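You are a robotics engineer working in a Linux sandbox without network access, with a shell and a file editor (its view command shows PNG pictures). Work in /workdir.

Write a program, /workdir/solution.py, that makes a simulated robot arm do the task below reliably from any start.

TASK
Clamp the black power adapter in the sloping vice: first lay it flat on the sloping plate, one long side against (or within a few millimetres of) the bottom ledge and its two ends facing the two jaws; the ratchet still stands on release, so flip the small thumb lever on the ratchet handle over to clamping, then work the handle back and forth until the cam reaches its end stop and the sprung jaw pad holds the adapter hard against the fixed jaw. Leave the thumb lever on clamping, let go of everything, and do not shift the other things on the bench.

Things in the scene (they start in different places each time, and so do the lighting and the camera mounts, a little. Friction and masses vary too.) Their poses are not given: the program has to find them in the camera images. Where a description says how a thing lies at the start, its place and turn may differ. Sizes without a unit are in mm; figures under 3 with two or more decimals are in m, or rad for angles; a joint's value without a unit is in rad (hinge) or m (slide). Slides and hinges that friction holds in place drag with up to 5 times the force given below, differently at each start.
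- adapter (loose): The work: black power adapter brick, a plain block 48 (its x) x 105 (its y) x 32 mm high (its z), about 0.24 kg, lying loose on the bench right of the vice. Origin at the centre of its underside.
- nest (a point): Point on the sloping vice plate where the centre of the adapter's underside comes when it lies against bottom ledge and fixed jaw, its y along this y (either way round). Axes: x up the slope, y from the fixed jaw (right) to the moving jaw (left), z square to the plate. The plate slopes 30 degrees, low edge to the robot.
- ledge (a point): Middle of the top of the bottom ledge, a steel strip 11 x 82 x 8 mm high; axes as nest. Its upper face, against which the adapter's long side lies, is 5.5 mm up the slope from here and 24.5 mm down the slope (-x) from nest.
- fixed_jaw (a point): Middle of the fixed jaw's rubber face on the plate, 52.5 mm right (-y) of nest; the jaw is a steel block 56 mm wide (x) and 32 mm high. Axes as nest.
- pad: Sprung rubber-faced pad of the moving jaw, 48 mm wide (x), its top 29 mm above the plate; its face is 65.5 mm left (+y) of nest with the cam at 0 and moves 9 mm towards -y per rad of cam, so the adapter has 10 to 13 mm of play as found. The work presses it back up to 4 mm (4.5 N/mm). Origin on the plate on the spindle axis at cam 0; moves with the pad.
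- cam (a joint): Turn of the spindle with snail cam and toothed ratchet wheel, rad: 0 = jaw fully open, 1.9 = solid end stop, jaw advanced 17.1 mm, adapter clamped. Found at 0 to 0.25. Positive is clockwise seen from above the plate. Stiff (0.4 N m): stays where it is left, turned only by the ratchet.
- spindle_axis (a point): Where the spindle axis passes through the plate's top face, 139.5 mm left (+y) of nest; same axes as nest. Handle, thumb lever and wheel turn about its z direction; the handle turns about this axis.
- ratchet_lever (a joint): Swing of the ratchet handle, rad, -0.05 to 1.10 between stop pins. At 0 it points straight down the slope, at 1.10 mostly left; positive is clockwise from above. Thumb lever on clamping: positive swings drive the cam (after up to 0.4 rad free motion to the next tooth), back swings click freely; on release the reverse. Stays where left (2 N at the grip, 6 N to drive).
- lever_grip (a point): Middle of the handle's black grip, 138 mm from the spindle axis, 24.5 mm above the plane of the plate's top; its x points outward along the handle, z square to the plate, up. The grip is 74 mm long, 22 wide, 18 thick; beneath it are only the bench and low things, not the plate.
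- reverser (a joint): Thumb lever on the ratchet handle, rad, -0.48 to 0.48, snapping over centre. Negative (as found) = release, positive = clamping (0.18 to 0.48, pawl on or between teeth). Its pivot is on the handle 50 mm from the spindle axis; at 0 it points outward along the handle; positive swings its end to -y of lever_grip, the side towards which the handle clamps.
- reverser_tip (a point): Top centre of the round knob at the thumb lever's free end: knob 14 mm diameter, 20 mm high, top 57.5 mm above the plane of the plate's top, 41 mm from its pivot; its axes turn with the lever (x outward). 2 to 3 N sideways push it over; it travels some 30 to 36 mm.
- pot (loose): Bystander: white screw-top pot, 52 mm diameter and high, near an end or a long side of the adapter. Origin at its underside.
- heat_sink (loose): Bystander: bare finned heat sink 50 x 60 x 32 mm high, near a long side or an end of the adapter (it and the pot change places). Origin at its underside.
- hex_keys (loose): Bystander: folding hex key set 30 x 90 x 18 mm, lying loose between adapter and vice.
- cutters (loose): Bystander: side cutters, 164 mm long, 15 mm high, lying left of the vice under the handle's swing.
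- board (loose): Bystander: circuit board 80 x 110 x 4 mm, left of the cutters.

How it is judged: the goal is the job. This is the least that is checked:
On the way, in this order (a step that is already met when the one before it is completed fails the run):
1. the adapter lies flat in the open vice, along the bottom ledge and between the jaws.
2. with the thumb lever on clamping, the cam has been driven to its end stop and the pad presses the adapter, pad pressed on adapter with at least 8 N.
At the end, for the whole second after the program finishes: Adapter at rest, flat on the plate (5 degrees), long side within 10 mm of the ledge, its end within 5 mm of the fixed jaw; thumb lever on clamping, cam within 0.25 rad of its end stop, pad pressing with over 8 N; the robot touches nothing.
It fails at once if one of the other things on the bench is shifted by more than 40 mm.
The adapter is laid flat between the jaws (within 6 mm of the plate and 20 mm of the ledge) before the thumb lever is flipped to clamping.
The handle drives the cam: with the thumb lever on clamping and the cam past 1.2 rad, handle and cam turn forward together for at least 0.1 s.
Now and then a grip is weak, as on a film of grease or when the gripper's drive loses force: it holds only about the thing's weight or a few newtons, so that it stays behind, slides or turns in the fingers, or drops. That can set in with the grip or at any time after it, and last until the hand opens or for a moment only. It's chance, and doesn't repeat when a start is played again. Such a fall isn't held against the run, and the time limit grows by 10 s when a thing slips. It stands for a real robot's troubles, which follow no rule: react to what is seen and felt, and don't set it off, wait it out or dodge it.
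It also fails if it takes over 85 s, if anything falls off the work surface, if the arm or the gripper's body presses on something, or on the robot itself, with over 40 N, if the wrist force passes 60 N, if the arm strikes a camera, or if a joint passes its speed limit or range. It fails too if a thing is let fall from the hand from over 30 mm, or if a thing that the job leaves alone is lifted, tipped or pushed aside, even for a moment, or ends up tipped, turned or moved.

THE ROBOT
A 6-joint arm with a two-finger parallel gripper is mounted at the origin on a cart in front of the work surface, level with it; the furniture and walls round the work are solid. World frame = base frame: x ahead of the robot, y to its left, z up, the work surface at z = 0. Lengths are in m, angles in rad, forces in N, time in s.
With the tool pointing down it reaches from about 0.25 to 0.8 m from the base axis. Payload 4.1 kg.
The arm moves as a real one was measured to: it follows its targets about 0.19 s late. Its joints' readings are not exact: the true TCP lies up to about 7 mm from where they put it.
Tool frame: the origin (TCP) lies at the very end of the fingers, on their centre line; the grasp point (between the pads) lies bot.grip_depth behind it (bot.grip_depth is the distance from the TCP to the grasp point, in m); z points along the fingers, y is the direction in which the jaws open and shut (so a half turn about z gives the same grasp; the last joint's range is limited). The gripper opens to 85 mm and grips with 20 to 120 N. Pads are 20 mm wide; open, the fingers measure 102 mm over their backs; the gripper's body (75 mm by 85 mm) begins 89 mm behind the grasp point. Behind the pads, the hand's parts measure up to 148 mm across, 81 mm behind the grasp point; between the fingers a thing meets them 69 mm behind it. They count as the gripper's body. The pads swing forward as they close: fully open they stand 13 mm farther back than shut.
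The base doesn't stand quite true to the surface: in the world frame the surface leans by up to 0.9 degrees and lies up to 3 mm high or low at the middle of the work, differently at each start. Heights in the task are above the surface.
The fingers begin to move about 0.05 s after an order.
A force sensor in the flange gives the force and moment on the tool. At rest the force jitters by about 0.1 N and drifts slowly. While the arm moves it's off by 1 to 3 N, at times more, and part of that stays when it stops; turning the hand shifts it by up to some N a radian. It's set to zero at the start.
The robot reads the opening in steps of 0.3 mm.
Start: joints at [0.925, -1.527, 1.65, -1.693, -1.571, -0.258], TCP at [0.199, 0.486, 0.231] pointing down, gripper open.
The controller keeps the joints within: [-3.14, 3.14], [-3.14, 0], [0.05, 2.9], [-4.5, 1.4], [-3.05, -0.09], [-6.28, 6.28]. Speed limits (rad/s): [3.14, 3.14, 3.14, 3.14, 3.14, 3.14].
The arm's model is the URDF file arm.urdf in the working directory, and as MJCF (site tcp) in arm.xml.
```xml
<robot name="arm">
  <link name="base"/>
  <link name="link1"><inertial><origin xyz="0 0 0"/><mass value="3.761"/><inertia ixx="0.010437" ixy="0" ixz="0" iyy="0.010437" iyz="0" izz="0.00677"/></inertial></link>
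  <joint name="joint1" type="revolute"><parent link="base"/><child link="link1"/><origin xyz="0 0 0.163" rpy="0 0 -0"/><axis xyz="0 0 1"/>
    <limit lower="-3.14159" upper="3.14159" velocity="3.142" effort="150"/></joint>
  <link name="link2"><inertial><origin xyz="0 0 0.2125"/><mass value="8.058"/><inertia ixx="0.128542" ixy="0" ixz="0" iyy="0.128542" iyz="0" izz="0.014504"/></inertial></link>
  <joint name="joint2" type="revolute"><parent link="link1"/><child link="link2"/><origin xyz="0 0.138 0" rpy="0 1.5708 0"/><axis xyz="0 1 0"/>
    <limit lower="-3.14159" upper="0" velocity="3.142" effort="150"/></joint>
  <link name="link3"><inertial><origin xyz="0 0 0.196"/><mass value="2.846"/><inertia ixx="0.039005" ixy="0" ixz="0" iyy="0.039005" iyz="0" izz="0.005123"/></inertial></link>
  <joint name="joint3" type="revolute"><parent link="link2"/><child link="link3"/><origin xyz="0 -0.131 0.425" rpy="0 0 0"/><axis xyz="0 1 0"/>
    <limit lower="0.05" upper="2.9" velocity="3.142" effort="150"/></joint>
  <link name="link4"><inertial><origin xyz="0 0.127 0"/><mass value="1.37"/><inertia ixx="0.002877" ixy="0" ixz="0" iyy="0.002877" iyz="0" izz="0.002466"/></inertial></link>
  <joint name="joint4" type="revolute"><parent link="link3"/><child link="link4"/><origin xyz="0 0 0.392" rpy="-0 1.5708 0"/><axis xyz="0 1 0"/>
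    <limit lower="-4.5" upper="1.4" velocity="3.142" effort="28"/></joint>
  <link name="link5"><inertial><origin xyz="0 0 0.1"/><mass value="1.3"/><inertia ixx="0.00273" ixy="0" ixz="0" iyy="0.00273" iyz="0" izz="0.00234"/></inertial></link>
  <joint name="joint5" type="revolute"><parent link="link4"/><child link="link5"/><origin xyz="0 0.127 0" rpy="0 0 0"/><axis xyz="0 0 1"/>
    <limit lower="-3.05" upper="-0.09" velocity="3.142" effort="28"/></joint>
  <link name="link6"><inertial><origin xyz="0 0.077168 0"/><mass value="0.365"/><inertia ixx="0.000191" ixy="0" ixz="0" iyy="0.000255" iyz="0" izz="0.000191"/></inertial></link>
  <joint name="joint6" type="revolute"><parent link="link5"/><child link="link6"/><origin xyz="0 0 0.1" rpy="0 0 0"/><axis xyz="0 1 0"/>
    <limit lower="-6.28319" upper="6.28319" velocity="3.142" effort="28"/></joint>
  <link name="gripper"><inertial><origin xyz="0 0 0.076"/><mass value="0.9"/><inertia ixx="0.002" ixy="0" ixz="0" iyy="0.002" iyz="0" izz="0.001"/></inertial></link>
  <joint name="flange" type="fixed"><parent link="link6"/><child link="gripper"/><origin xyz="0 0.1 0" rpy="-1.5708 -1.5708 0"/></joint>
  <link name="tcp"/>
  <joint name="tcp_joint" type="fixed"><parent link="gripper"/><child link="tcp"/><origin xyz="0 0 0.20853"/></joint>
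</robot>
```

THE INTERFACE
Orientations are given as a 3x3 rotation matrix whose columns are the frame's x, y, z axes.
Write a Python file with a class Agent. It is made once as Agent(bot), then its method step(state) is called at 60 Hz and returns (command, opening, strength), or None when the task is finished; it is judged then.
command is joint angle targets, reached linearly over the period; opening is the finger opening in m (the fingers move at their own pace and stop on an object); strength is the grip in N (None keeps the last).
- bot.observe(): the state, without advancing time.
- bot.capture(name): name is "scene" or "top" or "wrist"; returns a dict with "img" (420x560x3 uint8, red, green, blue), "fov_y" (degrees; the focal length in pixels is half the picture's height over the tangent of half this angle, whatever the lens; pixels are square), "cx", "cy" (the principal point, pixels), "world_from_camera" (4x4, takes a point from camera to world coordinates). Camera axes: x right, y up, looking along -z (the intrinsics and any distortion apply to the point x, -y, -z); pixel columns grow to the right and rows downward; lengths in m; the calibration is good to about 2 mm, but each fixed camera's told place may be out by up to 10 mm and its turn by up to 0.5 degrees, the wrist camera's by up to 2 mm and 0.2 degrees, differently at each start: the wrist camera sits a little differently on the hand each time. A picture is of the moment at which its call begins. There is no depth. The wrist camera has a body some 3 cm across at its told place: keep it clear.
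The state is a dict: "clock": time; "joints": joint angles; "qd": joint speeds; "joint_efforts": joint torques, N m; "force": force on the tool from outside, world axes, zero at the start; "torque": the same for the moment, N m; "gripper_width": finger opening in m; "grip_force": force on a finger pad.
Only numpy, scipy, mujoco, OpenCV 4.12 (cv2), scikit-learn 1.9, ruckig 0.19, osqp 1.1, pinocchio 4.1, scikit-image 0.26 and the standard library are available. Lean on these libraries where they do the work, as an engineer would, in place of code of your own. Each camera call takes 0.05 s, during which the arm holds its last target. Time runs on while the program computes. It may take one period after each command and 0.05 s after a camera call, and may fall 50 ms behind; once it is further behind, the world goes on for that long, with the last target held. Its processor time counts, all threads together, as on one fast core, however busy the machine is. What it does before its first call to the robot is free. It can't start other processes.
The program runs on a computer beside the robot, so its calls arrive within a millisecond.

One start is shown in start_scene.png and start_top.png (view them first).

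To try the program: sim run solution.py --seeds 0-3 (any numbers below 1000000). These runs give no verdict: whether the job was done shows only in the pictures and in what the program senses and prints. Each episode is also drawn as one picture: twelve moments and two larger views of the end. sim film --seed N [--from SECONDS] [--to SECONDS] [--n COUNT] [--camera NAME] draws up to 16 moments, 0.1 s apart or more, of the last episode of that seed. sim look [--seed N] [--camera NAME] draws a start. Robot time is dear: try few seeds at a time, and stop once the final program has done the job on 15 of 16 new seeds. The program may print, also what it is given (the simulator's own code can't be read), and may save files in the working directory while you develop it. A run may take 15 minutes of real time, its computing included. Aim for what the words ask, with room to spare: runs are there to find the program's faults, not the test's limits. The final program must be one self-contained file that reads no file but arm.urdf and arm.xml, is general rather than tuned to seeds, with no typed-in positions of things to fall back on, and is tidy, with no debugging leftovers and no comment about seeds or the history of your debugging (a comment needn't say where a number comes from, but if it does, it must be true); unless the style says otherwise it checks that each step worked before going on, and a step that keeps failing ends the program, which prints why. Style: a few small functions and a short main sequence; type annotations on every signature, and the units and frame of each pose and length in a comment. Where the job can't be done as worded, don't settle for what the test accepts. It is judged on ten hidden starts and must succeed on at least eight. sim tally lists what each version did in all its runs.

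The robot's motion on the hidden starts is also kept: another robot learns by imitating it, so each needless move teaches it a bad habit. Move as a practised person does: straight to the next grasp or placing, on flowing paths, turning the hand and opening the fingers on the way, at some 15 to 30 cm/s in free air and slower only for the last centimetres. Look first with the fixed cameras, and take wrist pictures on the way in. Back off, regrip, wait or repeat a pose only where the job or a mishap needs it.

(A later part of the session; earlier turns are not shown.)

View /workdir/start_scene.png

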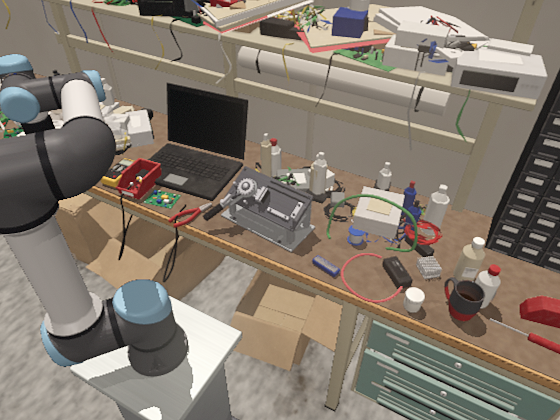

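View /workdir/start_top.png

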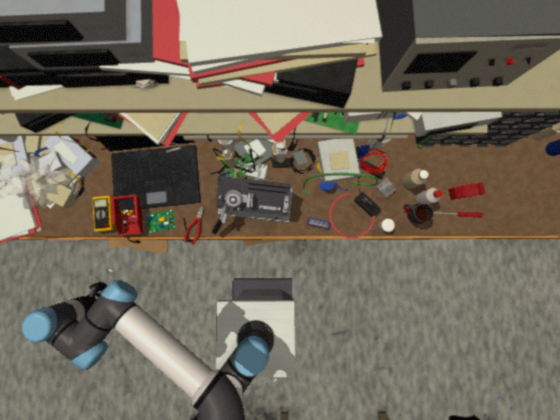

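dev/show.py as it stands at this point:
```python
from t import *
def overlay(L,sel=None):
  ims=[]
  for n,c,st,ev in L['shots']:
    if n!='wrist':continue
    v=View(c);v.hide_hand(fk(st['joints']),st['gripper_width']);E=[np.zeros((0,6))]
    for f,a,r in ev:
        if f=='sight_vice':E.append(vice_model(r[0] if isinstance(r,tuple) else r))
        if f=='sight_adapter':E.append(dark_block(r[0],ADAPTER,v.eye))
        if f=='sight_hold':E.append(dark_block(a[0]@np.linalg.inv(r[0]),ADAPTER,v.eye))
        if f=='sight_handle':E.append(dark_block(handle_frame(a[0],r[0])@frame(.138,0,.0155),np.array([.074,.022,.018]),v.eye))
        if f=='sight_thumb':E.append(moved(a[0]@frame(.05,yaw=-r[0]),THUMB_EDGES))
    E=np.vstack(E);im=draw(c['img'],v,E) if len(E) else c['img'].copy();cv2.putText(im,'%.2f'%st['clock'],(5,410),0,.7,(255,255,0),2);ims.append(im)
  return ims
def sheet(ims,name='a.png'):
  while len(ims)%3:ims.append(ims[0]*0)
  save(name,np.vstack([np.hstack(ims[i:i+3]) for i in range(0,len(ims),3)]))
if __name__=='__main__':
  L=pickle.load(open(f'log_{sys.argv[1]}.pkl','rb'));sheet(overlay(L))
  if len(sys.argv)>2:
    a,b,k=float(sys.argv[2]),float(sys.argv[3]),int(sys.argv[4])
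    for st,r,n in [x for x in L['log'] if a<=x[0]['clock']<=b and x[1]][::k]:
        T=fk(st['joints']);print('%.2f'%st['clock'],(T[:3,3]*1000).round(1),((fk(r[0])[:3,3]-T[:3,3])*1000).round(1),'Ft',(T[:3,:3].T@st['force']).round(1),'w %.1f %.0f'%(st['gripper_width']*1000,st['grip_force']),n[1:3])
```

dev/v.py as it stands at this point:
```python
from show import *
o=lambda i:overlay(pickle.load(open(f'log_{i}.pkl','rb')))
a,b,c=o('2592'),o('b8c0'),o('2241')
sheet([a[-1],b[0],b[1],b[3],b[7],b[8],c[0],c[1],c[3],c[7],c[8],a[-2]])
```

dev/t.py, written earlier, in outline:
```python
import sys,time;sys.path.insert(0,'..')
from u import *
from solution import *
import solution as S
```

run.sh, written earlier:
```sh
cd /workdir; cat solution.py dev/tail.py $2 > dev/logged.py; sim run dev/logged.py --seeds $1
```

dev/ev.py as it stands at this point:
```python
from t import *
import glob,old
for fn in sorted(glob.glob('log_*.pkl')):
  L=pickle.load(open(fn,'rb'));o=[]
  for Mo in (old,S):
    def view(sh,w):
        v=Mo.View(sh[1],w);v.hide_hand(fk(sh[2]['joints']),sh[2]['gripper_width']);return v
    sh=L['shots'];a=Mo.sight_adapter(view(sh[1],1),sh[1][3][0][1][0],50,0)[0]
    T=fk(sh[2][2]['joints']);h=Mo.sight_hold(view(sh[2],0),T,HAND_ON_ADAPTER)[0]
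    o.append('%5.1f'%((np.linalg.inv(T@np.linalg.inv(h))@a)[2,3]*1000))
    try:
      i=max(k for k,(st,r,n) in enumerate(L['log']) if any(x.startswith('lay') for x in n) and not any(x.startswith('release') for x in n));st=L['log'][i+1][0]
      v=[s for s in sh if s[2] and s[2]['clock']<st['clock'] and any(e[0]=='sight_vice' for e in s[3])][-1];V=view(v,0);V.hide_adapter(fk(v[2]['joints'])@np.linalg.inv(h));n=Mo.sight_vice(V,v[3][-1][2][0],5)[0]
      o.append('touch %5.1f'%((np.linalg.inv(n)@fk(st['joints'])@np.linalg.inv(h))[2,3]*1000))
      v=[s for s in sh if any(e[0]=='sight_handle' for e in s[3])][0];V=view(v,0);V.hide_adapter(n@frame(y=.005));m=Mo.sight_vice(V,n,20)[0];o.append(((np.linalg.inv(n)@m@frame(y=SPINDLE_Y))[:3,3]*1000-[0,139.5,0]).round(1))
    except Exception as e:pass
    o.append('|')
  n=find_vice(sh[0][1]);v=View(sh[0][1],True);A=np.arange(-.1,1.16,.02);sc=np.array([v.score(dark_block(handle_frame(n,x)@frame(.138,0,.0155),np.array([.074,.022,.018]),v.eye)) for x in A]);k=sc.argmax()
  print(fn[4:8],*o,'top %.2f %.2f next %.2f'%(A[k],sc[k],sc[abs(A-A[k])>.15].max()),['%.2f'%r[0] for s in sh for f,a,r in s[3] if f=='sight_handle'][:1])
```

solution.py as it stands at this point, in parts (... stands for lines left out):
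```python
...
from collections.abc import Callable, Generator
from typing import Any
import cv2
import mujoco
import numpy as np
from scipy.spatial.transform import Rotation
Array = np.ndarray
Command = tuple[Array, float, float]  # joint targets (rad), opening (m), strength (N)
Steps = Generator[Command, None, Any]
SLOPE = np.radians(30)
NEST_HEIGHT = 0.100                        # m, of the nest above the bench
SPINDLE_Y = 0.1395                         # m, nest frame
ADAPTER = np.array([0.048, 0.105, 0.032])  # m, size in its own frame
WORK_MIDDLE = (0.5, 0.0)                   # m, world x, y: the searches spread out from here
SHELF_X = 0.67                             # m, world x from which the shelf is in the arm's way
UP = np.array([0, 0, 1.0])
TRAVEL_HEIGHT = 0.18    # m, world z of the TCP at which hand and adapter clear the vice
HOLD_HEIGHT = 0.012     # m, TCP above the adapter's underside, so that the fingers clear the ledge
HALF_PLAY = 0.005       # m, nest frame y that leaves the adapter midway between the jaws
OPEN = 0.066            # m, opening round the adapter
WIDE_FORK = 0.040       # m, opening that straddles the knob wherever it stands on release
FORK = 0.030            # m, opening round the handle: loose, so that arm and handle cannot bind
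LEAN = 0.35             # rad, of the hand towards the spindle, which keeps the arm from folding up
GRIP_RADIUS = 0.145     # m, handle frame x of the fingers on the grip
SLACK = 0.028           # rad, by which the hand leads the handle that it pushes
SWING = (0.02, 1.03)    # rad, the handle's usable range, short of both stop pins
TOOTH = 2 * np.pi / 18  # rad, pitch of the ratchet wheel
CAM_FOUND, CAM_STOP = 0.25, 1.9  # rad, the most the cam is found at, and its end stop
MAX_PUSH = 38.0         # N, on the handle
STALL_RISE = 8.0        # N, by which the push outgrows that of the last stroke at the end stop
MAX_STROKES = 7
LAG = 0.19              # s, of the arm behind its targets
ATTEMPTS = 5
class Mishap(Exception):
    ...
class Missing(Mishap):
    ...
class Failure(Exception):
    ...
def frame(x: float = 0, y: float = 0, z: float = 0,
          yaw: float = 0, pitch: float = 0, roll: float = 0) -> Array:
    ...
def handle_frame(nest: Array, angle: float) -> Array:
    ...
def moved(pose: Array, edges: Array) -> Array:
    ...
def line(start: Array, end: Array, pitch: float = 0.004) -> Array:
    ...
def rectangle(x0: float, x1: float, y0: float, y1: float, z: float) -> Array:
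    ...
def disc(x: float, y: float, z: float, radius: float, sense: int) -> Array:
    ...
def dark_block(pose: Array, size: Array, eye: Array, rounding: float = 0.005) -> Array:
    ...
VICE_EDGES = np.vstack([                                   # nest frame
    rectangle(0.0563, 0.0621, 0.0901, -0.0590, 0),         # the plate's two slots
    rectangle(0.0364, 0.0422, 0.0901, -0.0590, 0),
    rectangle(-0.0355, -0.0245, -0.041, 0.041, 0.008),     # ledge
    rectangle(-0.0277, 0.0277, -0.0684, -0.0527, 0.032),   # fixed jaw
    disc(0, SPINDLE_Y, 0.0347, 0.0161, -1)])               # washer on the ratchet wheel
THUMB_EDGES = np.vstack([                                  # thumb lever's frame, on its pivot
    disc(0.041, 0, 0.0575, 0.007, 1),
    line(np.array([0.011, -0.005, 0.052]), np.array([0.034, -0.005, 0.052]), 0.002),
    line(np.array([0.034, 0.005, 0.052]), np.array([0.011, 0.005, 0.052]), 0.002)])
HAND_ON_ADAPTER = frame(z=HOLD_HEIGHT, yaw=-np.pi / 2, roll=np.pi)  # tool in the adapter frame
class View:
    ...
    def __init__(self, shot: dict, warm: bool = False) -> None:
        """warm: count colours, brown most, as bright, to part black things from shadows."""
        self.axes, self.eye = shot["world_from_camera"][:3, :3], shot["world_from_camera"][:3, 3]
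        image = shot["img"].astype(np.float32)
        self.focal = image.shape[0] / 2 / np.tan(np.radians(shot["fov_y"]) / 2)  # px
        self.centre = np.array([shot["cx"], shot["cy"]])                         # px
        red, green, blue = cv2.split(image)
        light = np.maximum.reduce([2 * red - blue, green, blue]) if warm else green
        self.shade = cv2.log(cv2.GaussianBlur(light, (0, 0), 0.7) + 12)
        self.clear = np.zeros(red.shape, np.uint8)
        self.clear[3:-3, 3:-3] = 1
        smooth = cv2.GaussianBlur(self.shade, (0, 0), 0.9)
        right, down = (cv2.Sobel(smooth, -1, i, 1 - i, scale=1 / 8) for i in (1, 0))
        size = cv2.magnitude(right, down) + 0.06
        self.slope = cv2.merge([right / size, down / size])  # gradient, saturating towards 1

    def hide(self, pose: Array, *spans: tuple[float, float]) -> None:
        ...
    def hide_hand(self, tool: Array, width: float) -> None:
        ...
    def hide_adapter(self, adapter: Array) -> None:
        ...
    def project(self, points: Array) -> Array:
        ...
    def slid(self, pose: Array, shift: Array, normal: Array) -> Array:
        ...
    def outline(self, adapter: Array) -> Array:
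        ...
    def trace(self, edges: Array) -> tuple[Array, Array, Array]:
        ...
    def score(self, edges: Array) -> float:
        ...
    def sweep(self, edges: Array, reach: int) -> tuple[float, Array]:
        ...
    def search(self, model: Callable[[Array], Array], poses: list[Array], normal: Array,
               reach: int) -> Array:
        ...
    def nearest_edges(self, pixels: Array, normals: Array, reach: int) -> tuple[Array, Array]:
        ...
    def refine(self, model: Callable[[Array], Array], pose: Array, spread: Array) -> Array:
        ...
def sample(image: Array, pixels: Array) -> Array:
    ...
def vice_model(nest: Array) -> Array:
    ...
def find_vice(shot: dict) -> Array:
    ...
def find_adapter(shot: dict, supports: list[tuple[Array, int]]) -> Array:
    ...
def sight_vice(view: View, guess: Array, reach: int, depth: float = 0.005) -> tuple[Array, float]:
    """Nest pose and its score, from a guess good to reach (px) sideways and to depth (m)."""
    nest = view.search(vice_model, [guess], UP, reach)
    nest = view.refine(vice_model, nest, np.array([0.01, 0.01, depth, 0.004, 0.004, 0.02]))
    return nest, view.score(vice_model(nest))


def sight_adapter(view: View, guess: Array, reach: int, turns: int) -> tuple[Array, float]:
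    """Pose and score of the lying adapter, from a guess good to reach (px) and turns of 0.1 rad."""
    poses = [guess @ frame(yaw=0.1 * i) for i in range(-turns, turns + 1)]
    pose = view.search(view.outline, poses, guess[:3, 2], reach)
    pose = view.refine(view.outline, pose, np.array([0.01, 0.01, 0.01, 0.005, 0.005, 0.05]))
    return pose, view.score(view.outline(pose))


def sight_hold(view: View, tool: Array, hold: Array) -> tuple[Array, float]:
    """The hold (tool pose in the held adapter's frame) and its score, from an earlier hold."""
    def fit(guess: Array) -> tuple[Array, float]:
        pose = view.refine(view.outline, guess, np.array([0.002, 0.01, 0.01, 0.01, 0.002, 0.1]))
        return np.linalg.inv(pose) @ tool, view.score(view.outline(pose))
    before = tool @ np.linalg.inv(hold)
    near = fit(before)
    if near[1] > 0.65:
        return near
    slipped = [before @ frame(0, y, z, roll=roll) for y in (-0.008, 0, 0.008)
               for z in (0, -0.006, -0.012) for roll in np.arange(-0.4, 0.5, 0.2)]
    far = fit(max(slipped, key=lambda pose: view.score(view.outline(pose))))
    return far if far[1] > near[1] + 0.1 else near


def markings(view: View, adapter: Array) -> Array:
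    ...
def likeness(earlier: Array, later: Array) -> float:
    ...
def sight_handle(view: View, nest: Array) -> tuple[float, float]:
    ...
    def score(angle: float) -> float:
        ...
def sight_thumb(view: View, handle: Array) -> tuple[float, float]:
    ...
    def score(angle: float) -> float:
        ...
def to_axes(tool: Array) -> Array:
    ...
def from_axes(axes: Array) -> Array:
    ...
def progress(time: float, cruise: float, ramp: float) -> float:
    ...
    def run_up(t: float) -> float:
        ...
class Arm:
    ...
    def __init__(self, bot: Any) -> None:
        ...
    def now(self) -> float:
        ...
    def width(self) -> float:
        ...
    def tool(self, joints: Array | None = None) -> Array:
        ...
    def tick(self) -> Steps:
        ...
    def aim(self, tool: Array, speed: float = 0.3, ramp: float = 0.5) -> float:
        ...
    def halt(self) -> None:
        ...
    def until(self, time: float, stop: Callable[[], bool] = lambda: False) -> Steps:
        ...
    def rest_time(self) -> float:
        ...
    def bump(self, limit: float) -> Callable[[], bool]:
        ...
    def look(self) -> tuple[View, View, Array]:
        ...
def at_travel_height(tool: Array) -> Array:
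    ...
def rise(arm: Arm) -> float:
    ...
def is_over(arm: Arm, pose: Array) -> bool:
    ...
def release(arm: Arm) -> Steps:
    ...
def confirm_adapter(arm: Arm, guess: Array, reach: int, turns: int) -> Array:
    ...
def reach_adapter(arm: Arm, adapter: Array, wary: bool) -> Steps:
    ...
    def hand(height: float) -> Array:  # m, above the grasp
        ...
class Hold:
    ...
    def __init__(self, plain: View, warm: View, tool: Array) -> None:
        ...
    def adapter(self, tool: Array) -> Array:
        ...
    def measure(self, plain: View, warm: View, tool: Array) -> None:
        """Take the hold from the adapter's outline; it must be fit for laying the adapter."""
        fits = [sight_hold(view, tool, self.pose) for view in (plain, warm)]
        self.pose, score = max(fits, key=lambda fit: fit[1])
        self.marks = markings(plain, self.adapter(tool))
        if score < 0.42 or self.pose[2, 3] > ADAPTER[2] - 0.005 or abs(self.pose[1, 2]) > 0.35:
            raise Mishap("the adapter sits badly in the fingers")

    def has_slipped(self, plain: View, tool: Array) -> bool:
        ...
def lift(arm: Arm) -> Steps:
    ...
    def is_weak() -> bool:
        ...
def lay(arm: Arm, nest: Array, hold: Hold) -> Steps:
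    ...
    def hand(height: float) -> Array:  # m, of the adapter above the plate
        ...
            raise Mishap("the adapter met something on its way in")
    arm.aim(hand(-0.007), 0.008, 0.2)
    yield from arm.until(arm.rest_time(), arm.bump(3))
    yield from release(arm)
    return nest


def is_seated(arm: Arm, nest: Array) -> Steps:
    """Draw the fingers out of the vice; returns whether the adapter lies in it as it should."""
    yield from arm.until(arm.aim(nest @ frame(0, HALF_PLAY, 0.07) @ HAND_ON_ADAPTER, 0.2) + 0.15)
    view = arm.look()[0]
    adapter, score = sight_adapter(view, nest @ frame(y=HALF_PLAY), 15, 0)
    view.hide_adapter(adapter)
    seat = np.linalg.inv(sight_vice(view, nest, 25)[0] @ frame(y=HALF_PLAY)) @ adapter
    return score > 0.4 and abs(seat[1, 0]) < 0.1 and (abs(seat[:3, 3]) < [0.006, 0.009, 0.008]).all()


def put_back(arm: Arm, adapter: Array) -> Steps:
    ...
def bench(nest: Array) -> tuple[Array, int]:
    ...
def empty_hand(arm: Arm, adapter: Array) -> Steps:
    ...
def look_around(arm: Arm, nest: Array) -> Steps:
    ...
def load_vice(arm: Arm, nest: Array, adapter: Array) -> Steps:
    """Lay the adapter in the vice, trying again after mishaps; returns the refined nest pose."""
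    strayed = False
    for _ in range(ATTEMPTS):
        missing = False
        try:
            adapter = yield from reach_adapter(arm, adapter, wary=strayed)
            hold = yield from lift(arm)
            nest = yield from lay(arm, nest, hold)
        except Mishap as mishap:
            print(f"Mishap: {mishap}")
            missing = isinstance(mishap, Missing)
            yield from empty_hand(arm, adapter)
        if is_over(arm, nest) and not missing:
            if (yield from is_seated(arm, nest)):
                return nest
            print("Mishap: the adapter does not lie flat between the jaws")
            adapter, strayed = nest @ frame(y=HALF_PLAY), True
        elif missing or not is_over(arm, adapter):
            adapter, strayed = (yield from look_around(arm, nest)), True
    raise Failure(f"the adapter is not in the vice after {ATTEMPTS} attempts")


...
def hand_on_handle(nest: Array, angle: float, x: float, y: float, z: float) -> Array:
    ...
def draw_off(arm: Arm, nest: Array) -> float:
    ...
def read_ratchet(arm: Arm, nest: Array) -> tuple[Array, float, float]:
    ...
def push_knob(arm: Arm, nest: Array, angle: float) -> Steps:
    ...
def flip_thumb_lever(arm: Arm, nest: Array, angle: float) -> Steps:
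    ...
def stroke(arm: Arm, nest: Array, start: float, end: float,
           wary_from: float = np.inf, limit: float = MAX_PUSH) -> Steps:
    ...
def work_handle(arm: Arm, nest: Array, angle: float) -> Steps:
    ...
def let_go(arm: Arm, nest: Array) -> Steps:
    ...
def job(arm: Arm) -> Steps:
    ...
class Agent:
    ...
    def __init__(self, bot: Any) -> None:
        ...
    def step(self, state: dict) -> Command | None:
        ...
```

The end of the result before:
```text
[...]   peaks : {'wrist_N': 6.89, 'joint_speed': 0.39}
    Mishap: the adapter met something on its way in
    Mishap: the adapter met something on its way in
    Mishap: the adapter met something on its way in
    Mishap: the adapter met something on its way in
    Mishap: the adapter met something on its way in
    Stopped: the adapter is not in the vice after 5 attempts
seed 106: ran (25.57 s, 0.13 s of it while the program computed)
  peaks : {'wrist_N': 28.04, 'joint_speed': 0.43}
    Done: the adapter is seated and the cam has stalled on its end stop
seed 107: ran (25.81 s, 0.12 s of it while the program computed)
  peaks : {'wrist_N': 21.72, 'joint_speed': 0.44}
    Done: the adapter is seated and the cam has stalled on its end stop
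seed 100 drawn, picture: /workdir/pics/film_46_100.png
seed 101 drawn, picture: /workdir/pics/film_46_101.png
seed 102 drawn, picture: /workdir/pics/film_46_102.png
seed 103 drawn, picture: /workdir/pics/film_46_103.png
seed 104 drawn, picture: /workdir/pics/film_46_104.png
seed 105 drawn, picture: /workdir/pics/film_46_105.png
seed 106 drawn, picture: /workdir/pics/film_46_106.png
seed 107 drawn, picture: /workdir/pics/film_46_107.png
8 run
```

```bash
cd /workdir; echo 'ATTEMPTS=1' > dev/one.py; bash dev/run.sh 105 dev/one.py | tee dev/out.txt; cd dev; python show.py $(awk '/LOG/{print $2}' out.txt) 7 10 3
```

```text
seed 105: ran (15.77 s, 0.12 s of it while the program computed)
  peaks (forces smoothed over 0.04 s; joint_speed as a share of its limit): {'wrist_N': 6.71, 'joint_speed': 0.38}
  printed:
    0.00 handle 0.695 0.68
    3.58 adapter [ 570.7 -351.7   -4.5    0. ] 0.81
    4.14 adapter [ 570.2 -351.    -3.4    0. ] 0.82
    5.62 hold [ 1.4  0.7 10.5  0.1] 0.74
    5.62 hold [ 1.3  0.6 10.8  0.1] 0.81
    8.16 vice [570.4   2.9 102.    0. ] 0.46
    8.76 vice [570.2   9.  101.9   0. ] 0.69
    9.24 vice [570.4   9.5 101.7   0. ] 0.67
    Mishap: the adapter met something on its way in
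    Stopped: the adapter is not in the vice after 1 attempts
    LOG aafb
seed 105 drawn, picture: /workdir/pics/film_47_105.png
1 run
7.01 [ 568.9 -283.6  177.7] [-2.3 57.5  3.2] Ft [7.7 2.3 1.5] w 46.4 28 ['load_vice:656', 'lay:583']
7.06 [ 568.6 -269.6  179. ] [-2.4 58.5  2.1] Ft [7.3 3.9 0.9] w 46.4 28 ['load_vice:656', 'lay:583']
7.11 [ 568.2 -255.1  179.8] [-2.5 59.   1.4] Ft [7.9 5.3 1.7] w 46.4 28 ['load_vice:656', 'lay:583']
7.16 [ 567.9 -240.5  180.4] [-2.5 59.4  0.9] Ft [8.5 4.4 1.7] w 46.4 28 ['load_vice:656', 'lay:583']
7.21 [ 567.5 -225.7  180.7] [-2.6 59.6  0.7] Ft [7.4 4.9 1.8] w 46.4 28 ['load_vice:656', 'lay:583']
7.26 [ 567.1 -210.8  181. ] [-2.6 59.7  0.6] Ft [8.1 4.2 1.9] w 46.4 28 ['load_vice:656', 'lay:583']
7.31 [ 566.7 -195.9  181.1] [-2.6 59.7  0.5] Ft [8.1 3.9 2.3] w 46.4 28 ['load_vice:656', 'lay:583']
7.36 [ 566.3 -180.9  181.3] [-2.7 59.8  0.5] Ft [8.1 4.  2.4] w 46.4 28 ['load_vice:656', 'lay:583']
7.41 [ 565.9 -165.9  181.4] [-2.7 59.8  0.5] Ft [8.3 4.7 1.4] w 46.4 28 ['load_vice:656', 'lay:583']
7.46 [ 565.4 -150.9  181.5] [-2.7 59.8  0.5] Ft [7.6 4.3 0.9] w 46.4 28 ['load_vice:656', 'lay:583']
7.51 [ 565.  -135.9  181.6] [-2.7 59.8  0.6] Ft [8.  4.4 1.3] w 46.4 28 ['load_vice:656', 'lay:583']
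7.56 [ 564.6 -120.9  181.6] [-2.7 59.8  0.6] Ft [7.7 5.7 0.9] w 46.4 28 ['load_vice:656', 'lay:583']
7.61 [ 564.2 -105.9  181.7] [-2.7 59.8  0.7] Ft [8.4 4.6 1.3] w 46.4 28 ['load_vice:656', 'lay:583']
7.66 [563.8 -90.9 181.8] [-2.8 59.7  0.7] Ft [8.3 4.3 2.4] w 46.4 28 ['load_vice:656', 'lay:583']
7.71 [563.4 -76.  181.8] [-2.8 58.9  0.7] Ft [8.7 4.9 2.3] w 46.4 28 ['load_vice:656', 'lay:583']
7.76 [563.  -61.  181.9] [-2.7 56.7  0.8] Ft [7.5 4.7 1.7] w 46.4 28 ['load_vice:656', 'lay:584']
7.81 [562.5 -46.3 181.9] [-2.5 53.   0.7] Ft [8.1 5.4 1.7] w 46.4 29 ['load_vice:656', 'lay:584']
7.86 [562.1 -32.2 182. ] [-2.2 47.7  0.4] Ft [7.5 4.6 1.7] w 46.4 29 ['load_vice:656', 'lay:584']
7.91 [561.6 -19.  182. ] [-1.7 41.1 -0.3] Ft [7.3 3.8 1.8] w 46.4 29 ['load_vice:656', 'lay:584']
7.96 [561.2  -7.2 181.9] [-1.  33.7 -1.2] Ft [7.9 4.9 1.1] w 46.4 29 ['load_vice:656', 'lay:584']
8.01 [560.8   2.9 181.7] [-0.3 26.1 -2.5] Ft [8.1 4.2 1.3] w 46.4 29 ['load_vice:656', 'lay:584']
8.06 [560.6  11.2 181.3] [ 0.6 18.9 -3.9] Ft [7.8 4.9 0.2] w 46.4 29 ['load_vice:656', 'lay:584']
8.11 [560.5  17.6 180.5] [ 1.4 12.6 -5.4] Ft [8.9 5.2 1.2] w 46.4 29 ['load_vice:656', 'lay:584']
8.16 [560.6  22.2 179.4] [ 2.2  8.1 -6.9] Ft [8.9 5.  0.5] w 46.4 29 ['load_vice:656', 'lay:584']
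8.26 [561.4  27.2 176.1] [ 3.1  3.  -8.7] Ft [8.5 5.7 1.3] w 46.4 29 ['load_vice:656', 'lay:593']
8.31 [562.   28.4 174.3] [ 3.1  1.6 -9.1] Ft [ 9.3  5.7 -0. ] w 46.4 29 ['load_vice:656', 'lay:593']
8.36 [562.8  29.2 172.1] [ 2.7  0.4 -8.9] Ft [9.4 5.1 0.7] w 46.4 29 ['load_vice:656', 'lay:593']
8.41 [563.5  29.5 169.7] [ 1.8 -0.9 -8.3] Ft [8.6 5.4 0.8] w 46.4 29 ['load_vice:656', 'lay:593']
8.46 [564.1  29.6 167.4] [ 0.7 -2.5 -7.6] Ft [8.8 4.9 0.8] w 46.4 29 ['load_vice:656', 'lay:593']
8.51 [564.4  29.3 165.2] [-0.6 -4.2 -7. ] Ft [9. 5. 1.] w 46.4 29 ['load_vice:656', 'lay:593']
8.56 [564.5  28.7 163.1] [-1.9 -5.9 -6.4] Ft [9.  4.3 1. ] w 46.4 29 ['load_vice:656', 'lay:593']
8.61 [564.3  27.6 161.4] [-3.2 -7.5 -6.1] Ft [8.8 4.8 1.2] w 46.4 29 ['load_vice:656', 'lay:593']
8.66 [563.7  26.1 159.7] [-4.2 -8.8 -5.8] Ft [9.  4.8 0.5] w 46.4 29 ['load_vice:656', 'lay:593']
8.71 [562.8  24.2 158.1] [-4.7 -9.4 -5.6] Ft [8.8 5.1 0.4] w 46.4 29 ['load_vice:656', 'lay:593']
8.76 [561.7  22.  156.5] [-4.9 -9.4 -5.2] Ft [9.7 5.  0.4] w 46.4 29 ['load_vice:656', 'lay:593']
8.86 [559.3  17.4 153.7] [-4.  -7.7 -3.9] Ft [8.8 4.7 0.3] w 46.4 29 ['load_vice:656', 'lay:593']
8.91 [558.2  15.4 152.5] [-3.3 -6.4 -3.4] Ft [8.3 4.7 0.5] w 46.4 29 ['load_vice:656', 'lay:593']
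8.96 [557.2  13.5 151.5] [-2.3 -4.7 -3.1] Ft [8.8 4.7 0.6] w 46.4 29 ['load_vice:656', 'lay:593']
9.01 [556.3  11.9 150.5] [-1.1 -2.9 -3.3] Ft [9.  5.1 0.9] w 46.4 29 ['load_vice:656', 'lay:593']
9.06 [555.8  10.8 149.7] [-0.  -1.2 -4.2] Ft [9.7 4.7 0.8] w 46.4 29 ['load_vice:656', 'lay:593']
9.11 [555.5  10.1 148.8] [ 1.   0.2 -5.5] Ft [9.6 5.1 0.3] w 46.4 29 ['load_vice:656', 'lay:593']
9.16 [555.5   9.9 147.6] [ 2.   1.2 -7.1] Ft [9.3 5.  0.4] w 46.4 29 ['load_vice:656', 'lay:593']
9.21 [555.7  10.  146.1] [ 2.7  2.  -8.6] Ft [9.5 4.9 0. ] w 46.4 29 ['load_vice:656', 'lay:593']
9.26 [556.2  10.3 144.2] [  3.8   3.2 -11.8] Ft [9.6 5.2 0.2] w 46.4 29 ['load_vice:656', 'lay:593']
9.36 [557.5  11.4 139.7] [ 3.1  2.7 -9. ] Ft [ 8.9  4.  -2.2] w 46.4 29 ['load_vice:656', 'lay:593']
9.41 [558.5  12.  137.9] [-0.3 -0.3  0.6] Ft [ 6.   3.8 -8.2] w 46.4 29 ['load_vice:660', 'empty_hand:633']
9.46 [559.1  12.7 136.2] [-1.  -1.   2.5] Ft [ 5.   1.9 -5.6] w 46.4 29 ['load_vice:660', 'empty_hand:633']
9.51 [559.1  12.7 136.2] [-1.  -1.   3.1] Ft [ 5.9  3.1 -5.8] w 46.4 29 ['load_vice:660', 'empty_hand:633']
9.56 [558.8  12.5 136.8] [-0.7 -0.7  3.9] Ft [ 8.   4.1 -1.2] w 46.4 29 ['load_vice:660', 'empty_hand:633']
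9.61 [558.4  12.2 137.3] [-0.3 -0.5  5.6] Ft [9.  5.3 1. ] w 46.4 29 ['load_vice:660', 'empty_hand:633']
9.66 [558.2  12.1 138.2] [-0.  -0.3  8. ] Ft [9.3 5.4 1.3] w 46.4 29 ['load_vice:660', 'empty_hand:633']
9.71 [558.   11.9 139.6] [ 0.1 -0.2 11. ] Ft [8.9 5.1 1.1] w 46.4 29 ['load_vice:660', 'empty_hand:633']
9.76 [558.   11.9 141.5] [ 0.2 -0.1 14.1] Ft [9.7 5.3 1.1] w 46.4 29 ['load_vice:660', 'empty_hand:633']
9.81 [557.9  11.8 144.2] [ 0.2 -0.1 16.9] Ft [8.9 5.1 1.4] w 46.4 29 ['load_vice:660', 'empty_hand:633']
9.86 [557.9  11.8 147.7] [ 0.2 -0.1 18.7] Ft [8.9 5.5 1.2] w 46.4 29 ['load_vice:660', 'empty_hand:633']
9.91 [558.   11.8 151.8] [ 0.2 -0.  19.2] Ft [9.2 5.5 1.5] w 46.4 29 ['load_vice:660', 'empty_hand:633']
9.96 [558.   11.8 156.4] [ 0.1 -0.  18.2] Ft [9.1 5.1 1.1] w 46.4 29 ['load_vice:660', 'empty_hand:633']
```

View /workdir/dev/a.png

```bash
cd /workdir/dev; cat > v.py <<'E'
from show import *
L=pickle.load(open('log_aafb.pkl','rb'));sh=L['shots'];print(sh[0][3][0][2])
ims=[]
for s in sh[-4:]:
  if s[0]=='wrist' and s[3] and s[3][-1][0]=='sight_vice':
    v=View(s[1]);n=s[3][-1][2][0];print(Rotation.from_matrix(n[:3,:3]).as_euler('ZYX',degrees=True));ims.append(draw(s[1]['img'],v,vice_model(n),3)[200:900,420:1020])
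save('b.png',np.hstack(ims))
h=sh[3][3][-1][2][0];print(h)
for st,r,_ in L['log']:
  if 8.9<st['clock']<9.5:A=np.linalg.inv(n)@fk(st['joints'])@np.linalg.inv(h);print((A[:3,3]*1000).round(1),Rotation.from_matrix(A[:3,:3]).as_euler('ZYX',degrees=True))
E
python v.py | awk 'NR<12||NR%4==0'
```

View /workdir/dev/b.png

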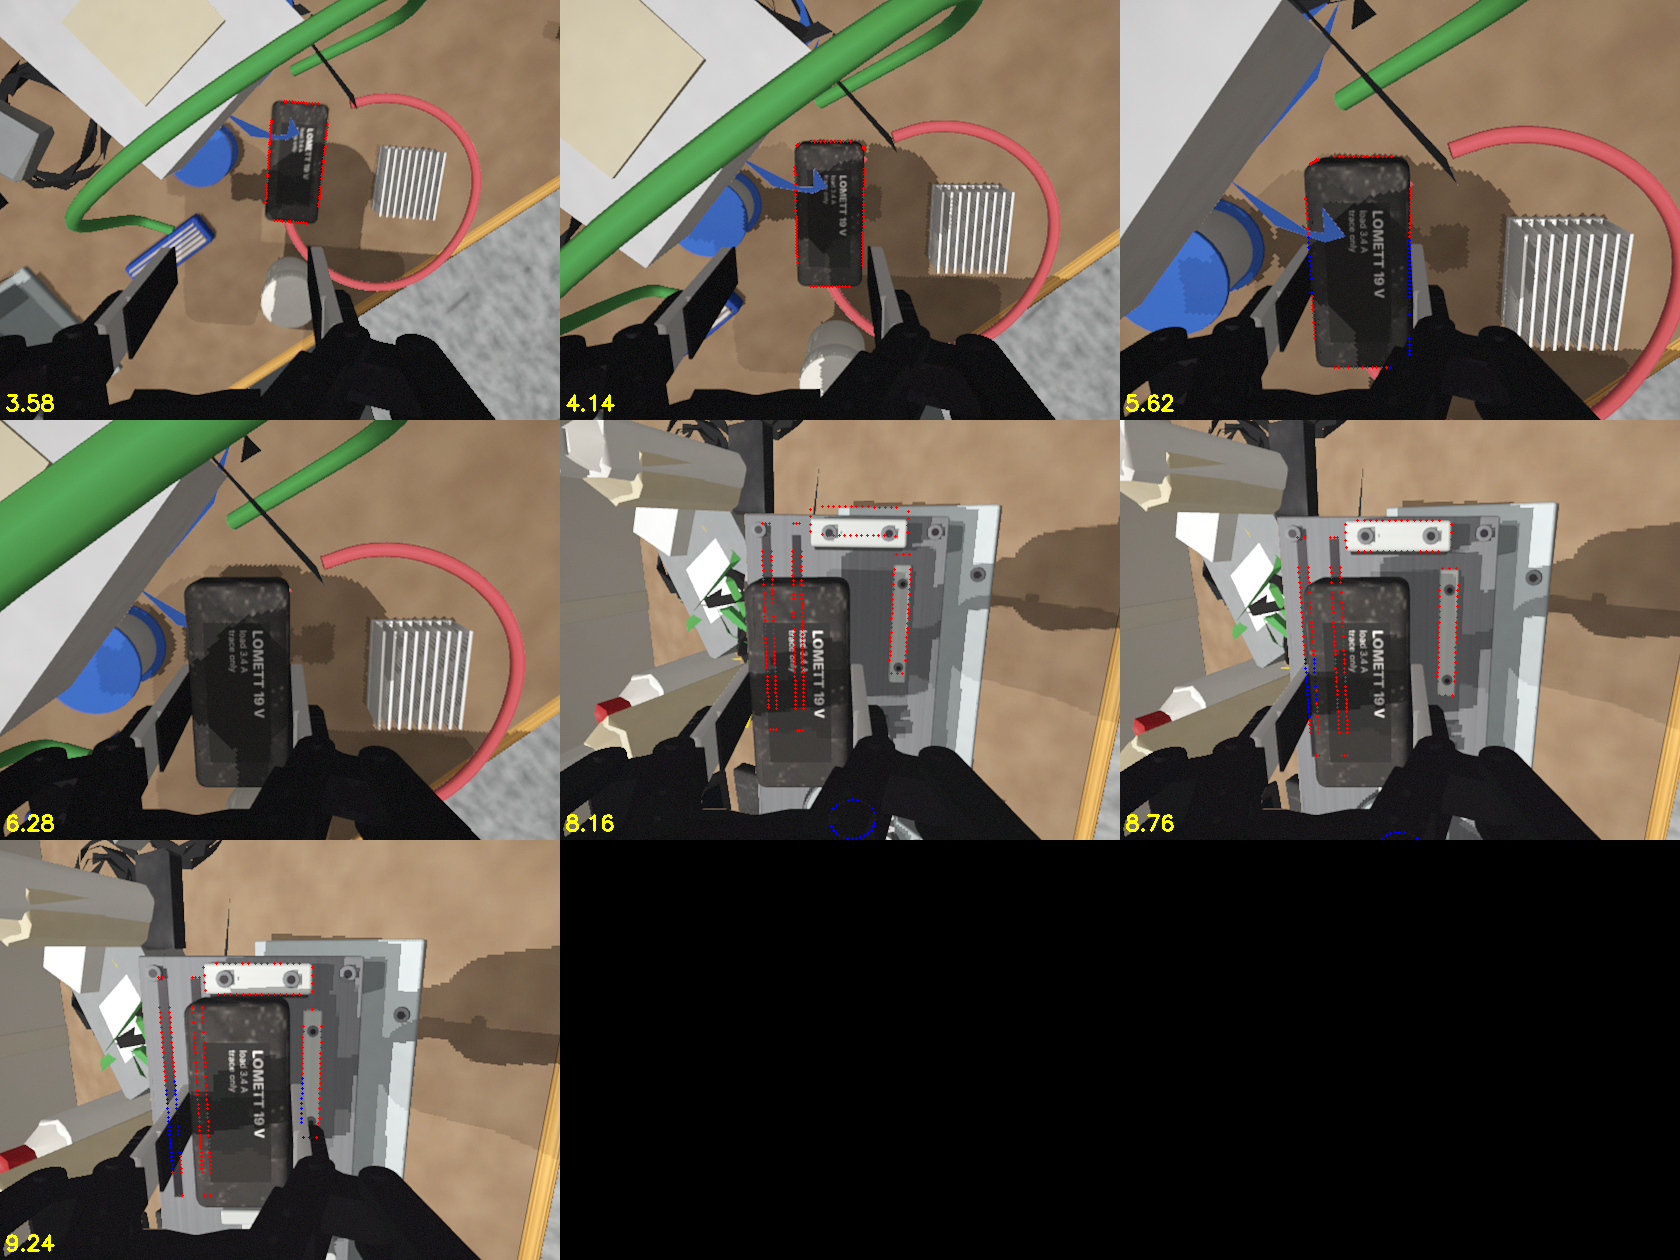

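```text
[[ 0.866  -0.     -0.5     0.5871]
 [ 0.      1.     -0.      0.0247]
 [ 0.5     0.      0.866   0.1   ]
 [ 0.      0.      0.      1.    ]]
[  0.4134 -29.9919  -0.2001]
[  0.5024 -30.0091  -0.212 ]
[  0.4167 -30.0505  -0.1353]
[[ 0.0032 -1.      0.      0.0013]
 [-1.     -0.0032  0.0015  0.0006]
 [-0.0015 -0.     -1.      0.0108]
 [ 0.      0.      0.      1.    ]]
[13.6  5.3 39.3] [-0.1268  0.117  -0.0594]
[11.7  2.9 38.8] [-0.0876  0.1179 -0.0598]
[10.3  1.1 38.2] [-0.0575  0.1123 -0.0631]
[ 9.3  0.1 37.4] [-0.0385  0.1059 -0.0643]
[ 8.5 -0.2 36. ] [-0.0217  0.1048 -0.0608]
[ 7.8  0.1 33.8] [-0.0047  0.0968 -0.059 ]
[ 6.5  1.3 28.6] [ 0.0198  0.1023 -0.0433]
[ 6.4  2.3 25.8] [ 0.052   0.0119 -0.0416]
[ 6.2  2.8 24.6] [ 0.0731  0.0043 -0.0157]
```

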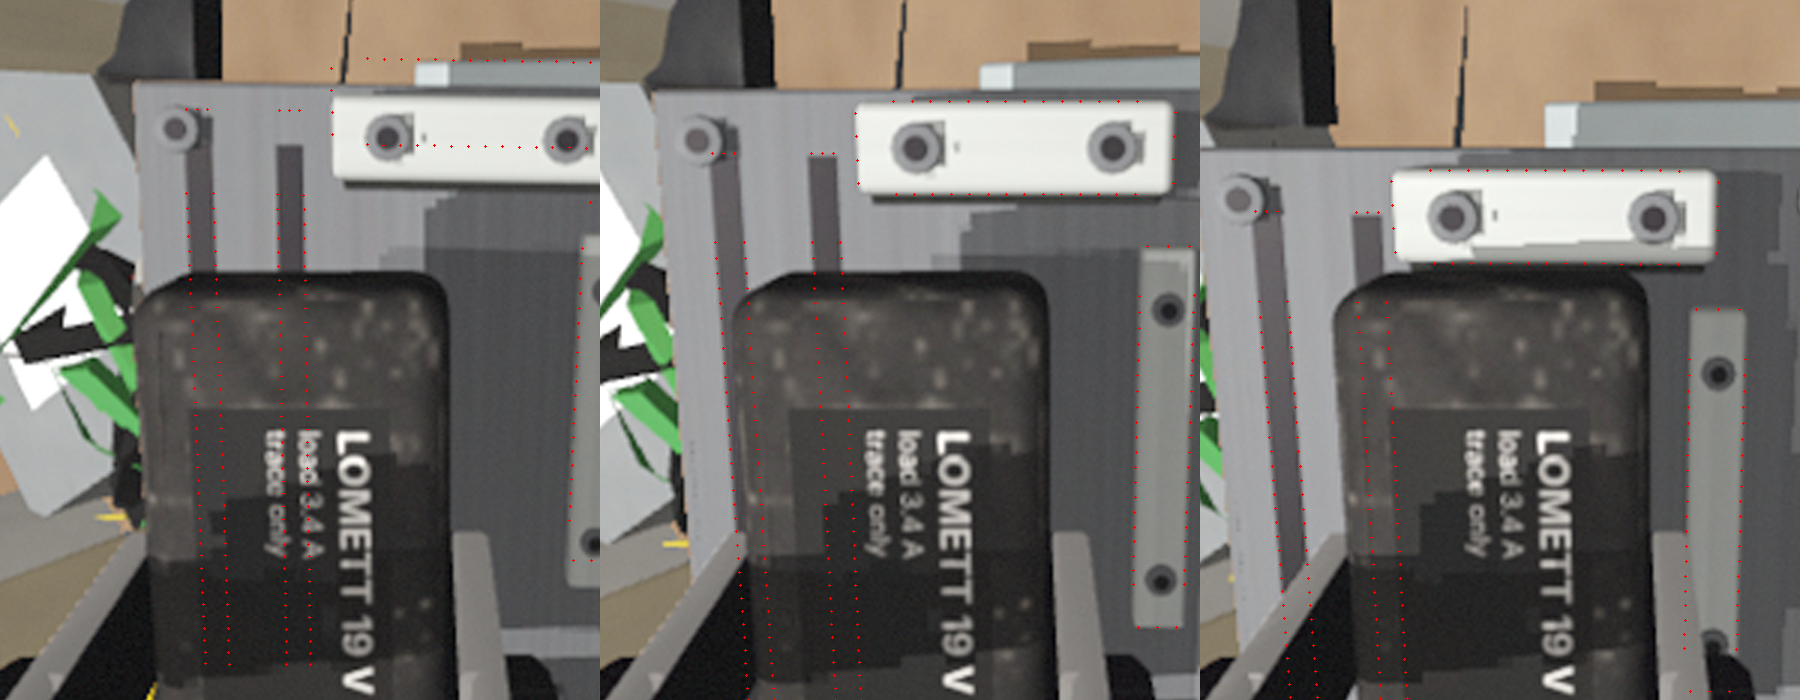

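```bash
cd /workdir; python - <<'E'
s=open('solution.py').read()
def rep(a,b):
    global s
    assert a in s,a
    s=s.replace(a,b)
def between(a,b,new):
    global s
    i=s.index(a);j=s.index(b,i);s=s[:i]+new+s[j:]
between("    nest = view.search(vice_model, [guess]","    return nest, view.score(vice",'''    nest, spread = guess, np.array([0.01, 0.01, depth, 0.004, 0.004, 0.02])
    for span in (reach, 20) if reach > 20 else (reach,):  # a far guess is seen in wrong perspective
        nest = view.refine(vice_model, view.search(vice_model, [nest], UP, span), spread)
''')
rep('''        self.clear[3:-3, 3:-3] = 1
''','''        cable = (green > 1.35 * cv2.max(red, blue) + 8).astype(np.uint8)  # green: it arches overhead
        self.clear[3:-3, 3:-3] = 1 - cv2.dilate(cable, np.ones((5, 5), np.uint8))[3:-3, 3:-3]
''')
rep("        self.clear = np.zeros(red.shape, np.uint8)\n","        self.clear = np.zeros(red.shape, np.uint8)  # 1 where the picture is usable\n")
rep('''        size = cv2.magnitude(right, down) + 0.06
        self.slope = cv2.merge([right / size, down / size])''','''        scale = self.clear / (cv2.magnitude(right, down) + 0.06)
        self.slope = cv2.merge([right * scale, down * scale])''')
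between("def lay(","def is_seated",'''def hand_over_nest(nest: Array, hold: Hold, height: float) -> Array:
    """Tool pose with the adapter a height (m) above the plate, midway between the jaws."""
    up_slope = 0.001 + 0.2 * max(height, 0)  # m, clear of the ledge until it is down
    return nest @ frame(up_slope, HALF_PLAY, height) @ hold.pose


def confirm_nest(arm: Arm, guess: Array, hold: Hold, reach: int) -> Array:
    """The nest pose from a fresh wrist picture, which also brings the hold up to date."""
    plain, warm, tool = arm.look()
    if hold.has_slipped(plain, tool):
        hold.measure(plain, warm, tool)
    plain.hide_adapter(hold.adapter(tool))
    nest, score = sight_vice(plain, guess, reach)
    if score < 0.35:
        raise Mishap("the wrist camera does not show the vice where it was expected")
    return nest


def carry(arm: Arm, nest: Array, hold: Hold) -> Steps:
    """Bring the adapter to just above the jaws, until two sightings agree; returns the nest pose."""
    yield from arm.until(arm.aim(hand_over_nest(nest, hold, 0.075)) + 0.1)
    yield from arm.until(arm.aim(hand_over_nest(nest, hold, 0.054), 0.06) + 0.05)
    nest = confirm_nest(arm, nest, hold, 50)
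    for _ in range(ATTEMPTS):
        ready = hand_over_nest(nest, hold, 0.041)
        if (yield from arm.until(arm.aim(ready, 0.07, 0.4) + 0.15, arm.bump(6))):
            raise Mishap("the adapter met something above the jaws")
        nest = confirm_nest(arm, nest, hold, 20)
        if abs((hand_over_nest(nest, hold, 0.041) - ready)[:3, 3] @ nest[:3, 1]) < 0.0025:
            return nest
    raise Mishap("the adapter does not line up with the jaws")


def lay(arm: Arm, nest: Array, hold: Hold) -> Steps:
    """Lower the adapter between the jaws until it touches the plate; returns the nest pose."""
    def lower(height: float, delay: float) -> Steps:  # m, s
        slowing = arm.aim(hand_over_nest(nest, hold, height), 0.07, 0.4)
        if (yield from arm.until(slowing + delay, arm.bump(6))):
            raise Mishap("the adapter met something on its way in")
    yield from lower(0.017, 0.1)
    nest = confirm_nest(arm, nest, hold, 5)
    yield from lower(0.004, 0.35)
    arm.aim(hand_over_nest(nest, hold, -0.007), 0.008, 0.2)
    yield from arm.until(arm.rest_time(), arm.bump(3))
    yield from release(arm)
    return nest


''')
rep("            nest = yield from lay(arm, nest, hold)\n","            nest = yield from carry(arm, nest, hold)\n            nest = yield from lay(arm, nest, hold)\n")
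rep("sight_vice(view, nest, 25)","sight_vice(view, nest, 20)")
open('solution.py','w').write(s)
E
cd dev; cat > ev.py <<'E'
from t import *
import glob
rng=np.random.default_rng(0)
for fn in sorted(glob.glob('log_*.pkl')):
  L=pickle.load(open(fn,'rb'));sh=L['shots']
  n0=find_vice(sh[0][1]);a=find_adapter(sh[0][1],[bench(n0)]);w=View(sh[0][1],True)
  vs=[s for s in sh if any(e[0]=='sight_vice' for e in s[3])]
  if not vs: continue
  h=[r[0] for s in sh if s[2] and s[2]['clock']<=vs[0][2]['clock'] for f,_,r in s[3] if f=='sight_hold'][-1];true=vs[1][3][-1][2][0] if len(vs)>1 else None
  T=fk(vs[0][2]['joints']);v=View(vs[0][1]);v.hide_hand(T,.047);v.hide_adapter(T@np.linalg.inv(h));t=time.process_time();n,sc=sight_vice(v,n0,50);t=time.process_time()-t
  e=[abs((sight_vice(v,frame(*rng.uniform(-.02,.02,2))@true@frame(yaw=rng.uniform(-.03,.03)),50)[0]-true)[1,3]) for _ in range(20)]
  print(fn[4:8],'top %.2f %.2f'%(View(sh[0][1]).score(vice_model(n0)),w.score(w.outline(a))),((n0-true)[:3,3]*1000).round(),((n-true)[:3,3]*1000).round(1),'%.2f %.3fs'%(sc,t),'bad',sum(x>.003 for x in e))
E
python ev.py
```

```text
1747 top 0.43 0.78 [ 3.  0. -1.] [ 0.6  0.3 -1.6] 0.56 0.016s bad 0
180f top 0.43 0.78 [ 3. -1. -0.] [ 1.1  0.1 -2.6] 0.71 0.017s bad 0
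2241 top 0.42 0.76 [-0.  3.  3.] [-0.3  1.4  1.1] 0.67 0.018s bad 0
2592 top 0.46 0.78 [ 6.  5. -1.] [0.  0.1 0.2] 0.73 0.018s bad 0
2d53 top 0.45 0.77 [15.  3. -1.] [-0.4 -0.1  0.9] 0.65 0.018s bad 0
3864 top 0.43 0.83 [-5. 13. -0.] [ 0.5  0.1 -0.9] 0.67 0.017s bad 1
4135 top 0.42 0.76 [ 6. -5. -4.] [ 1.8  0.9 -3.9] 0.43 0.016s bad 4
483e top 0.44 0.80 [ 6. -8. -1.] [ 1.2  0.8 -1.9] 0.49 0.017s bad 0
5f30 top 0.44 0.81 [-3.  5. -1.] [ 0.9  0.3 -2.2] 0.63 0.018s bad 1
8aa2 top 0.45 0.77 [ 3.  6. -1.] [ 1.1  0.5 -2.4] 0.65 0.016s bad 0
aafb top 0.49 0.78 [17. 16. -2.] [0.2 0.5 0. ] 0.70 0.016s bad 0
b8c0 top 0.49 0.75 [-7. -4.  4.] [ 0.7  1.  -1.7] 0.67 0.017s bad 1
d8a4 top 0.38 0.80 [  4. -10.  -1.] [ 0.  -0.3  0.8] 0.67 0.015s bad 0
d94c top 0.49 0.80 [16.  1.  1.] [0.2 0.5 1.1] 0.62 0.017s bad 0
ea73 top 0.45 0.80 [15.  2.  0.] [ 0.6  0.2 -1.2] 0.69 0.018s bad 0
```

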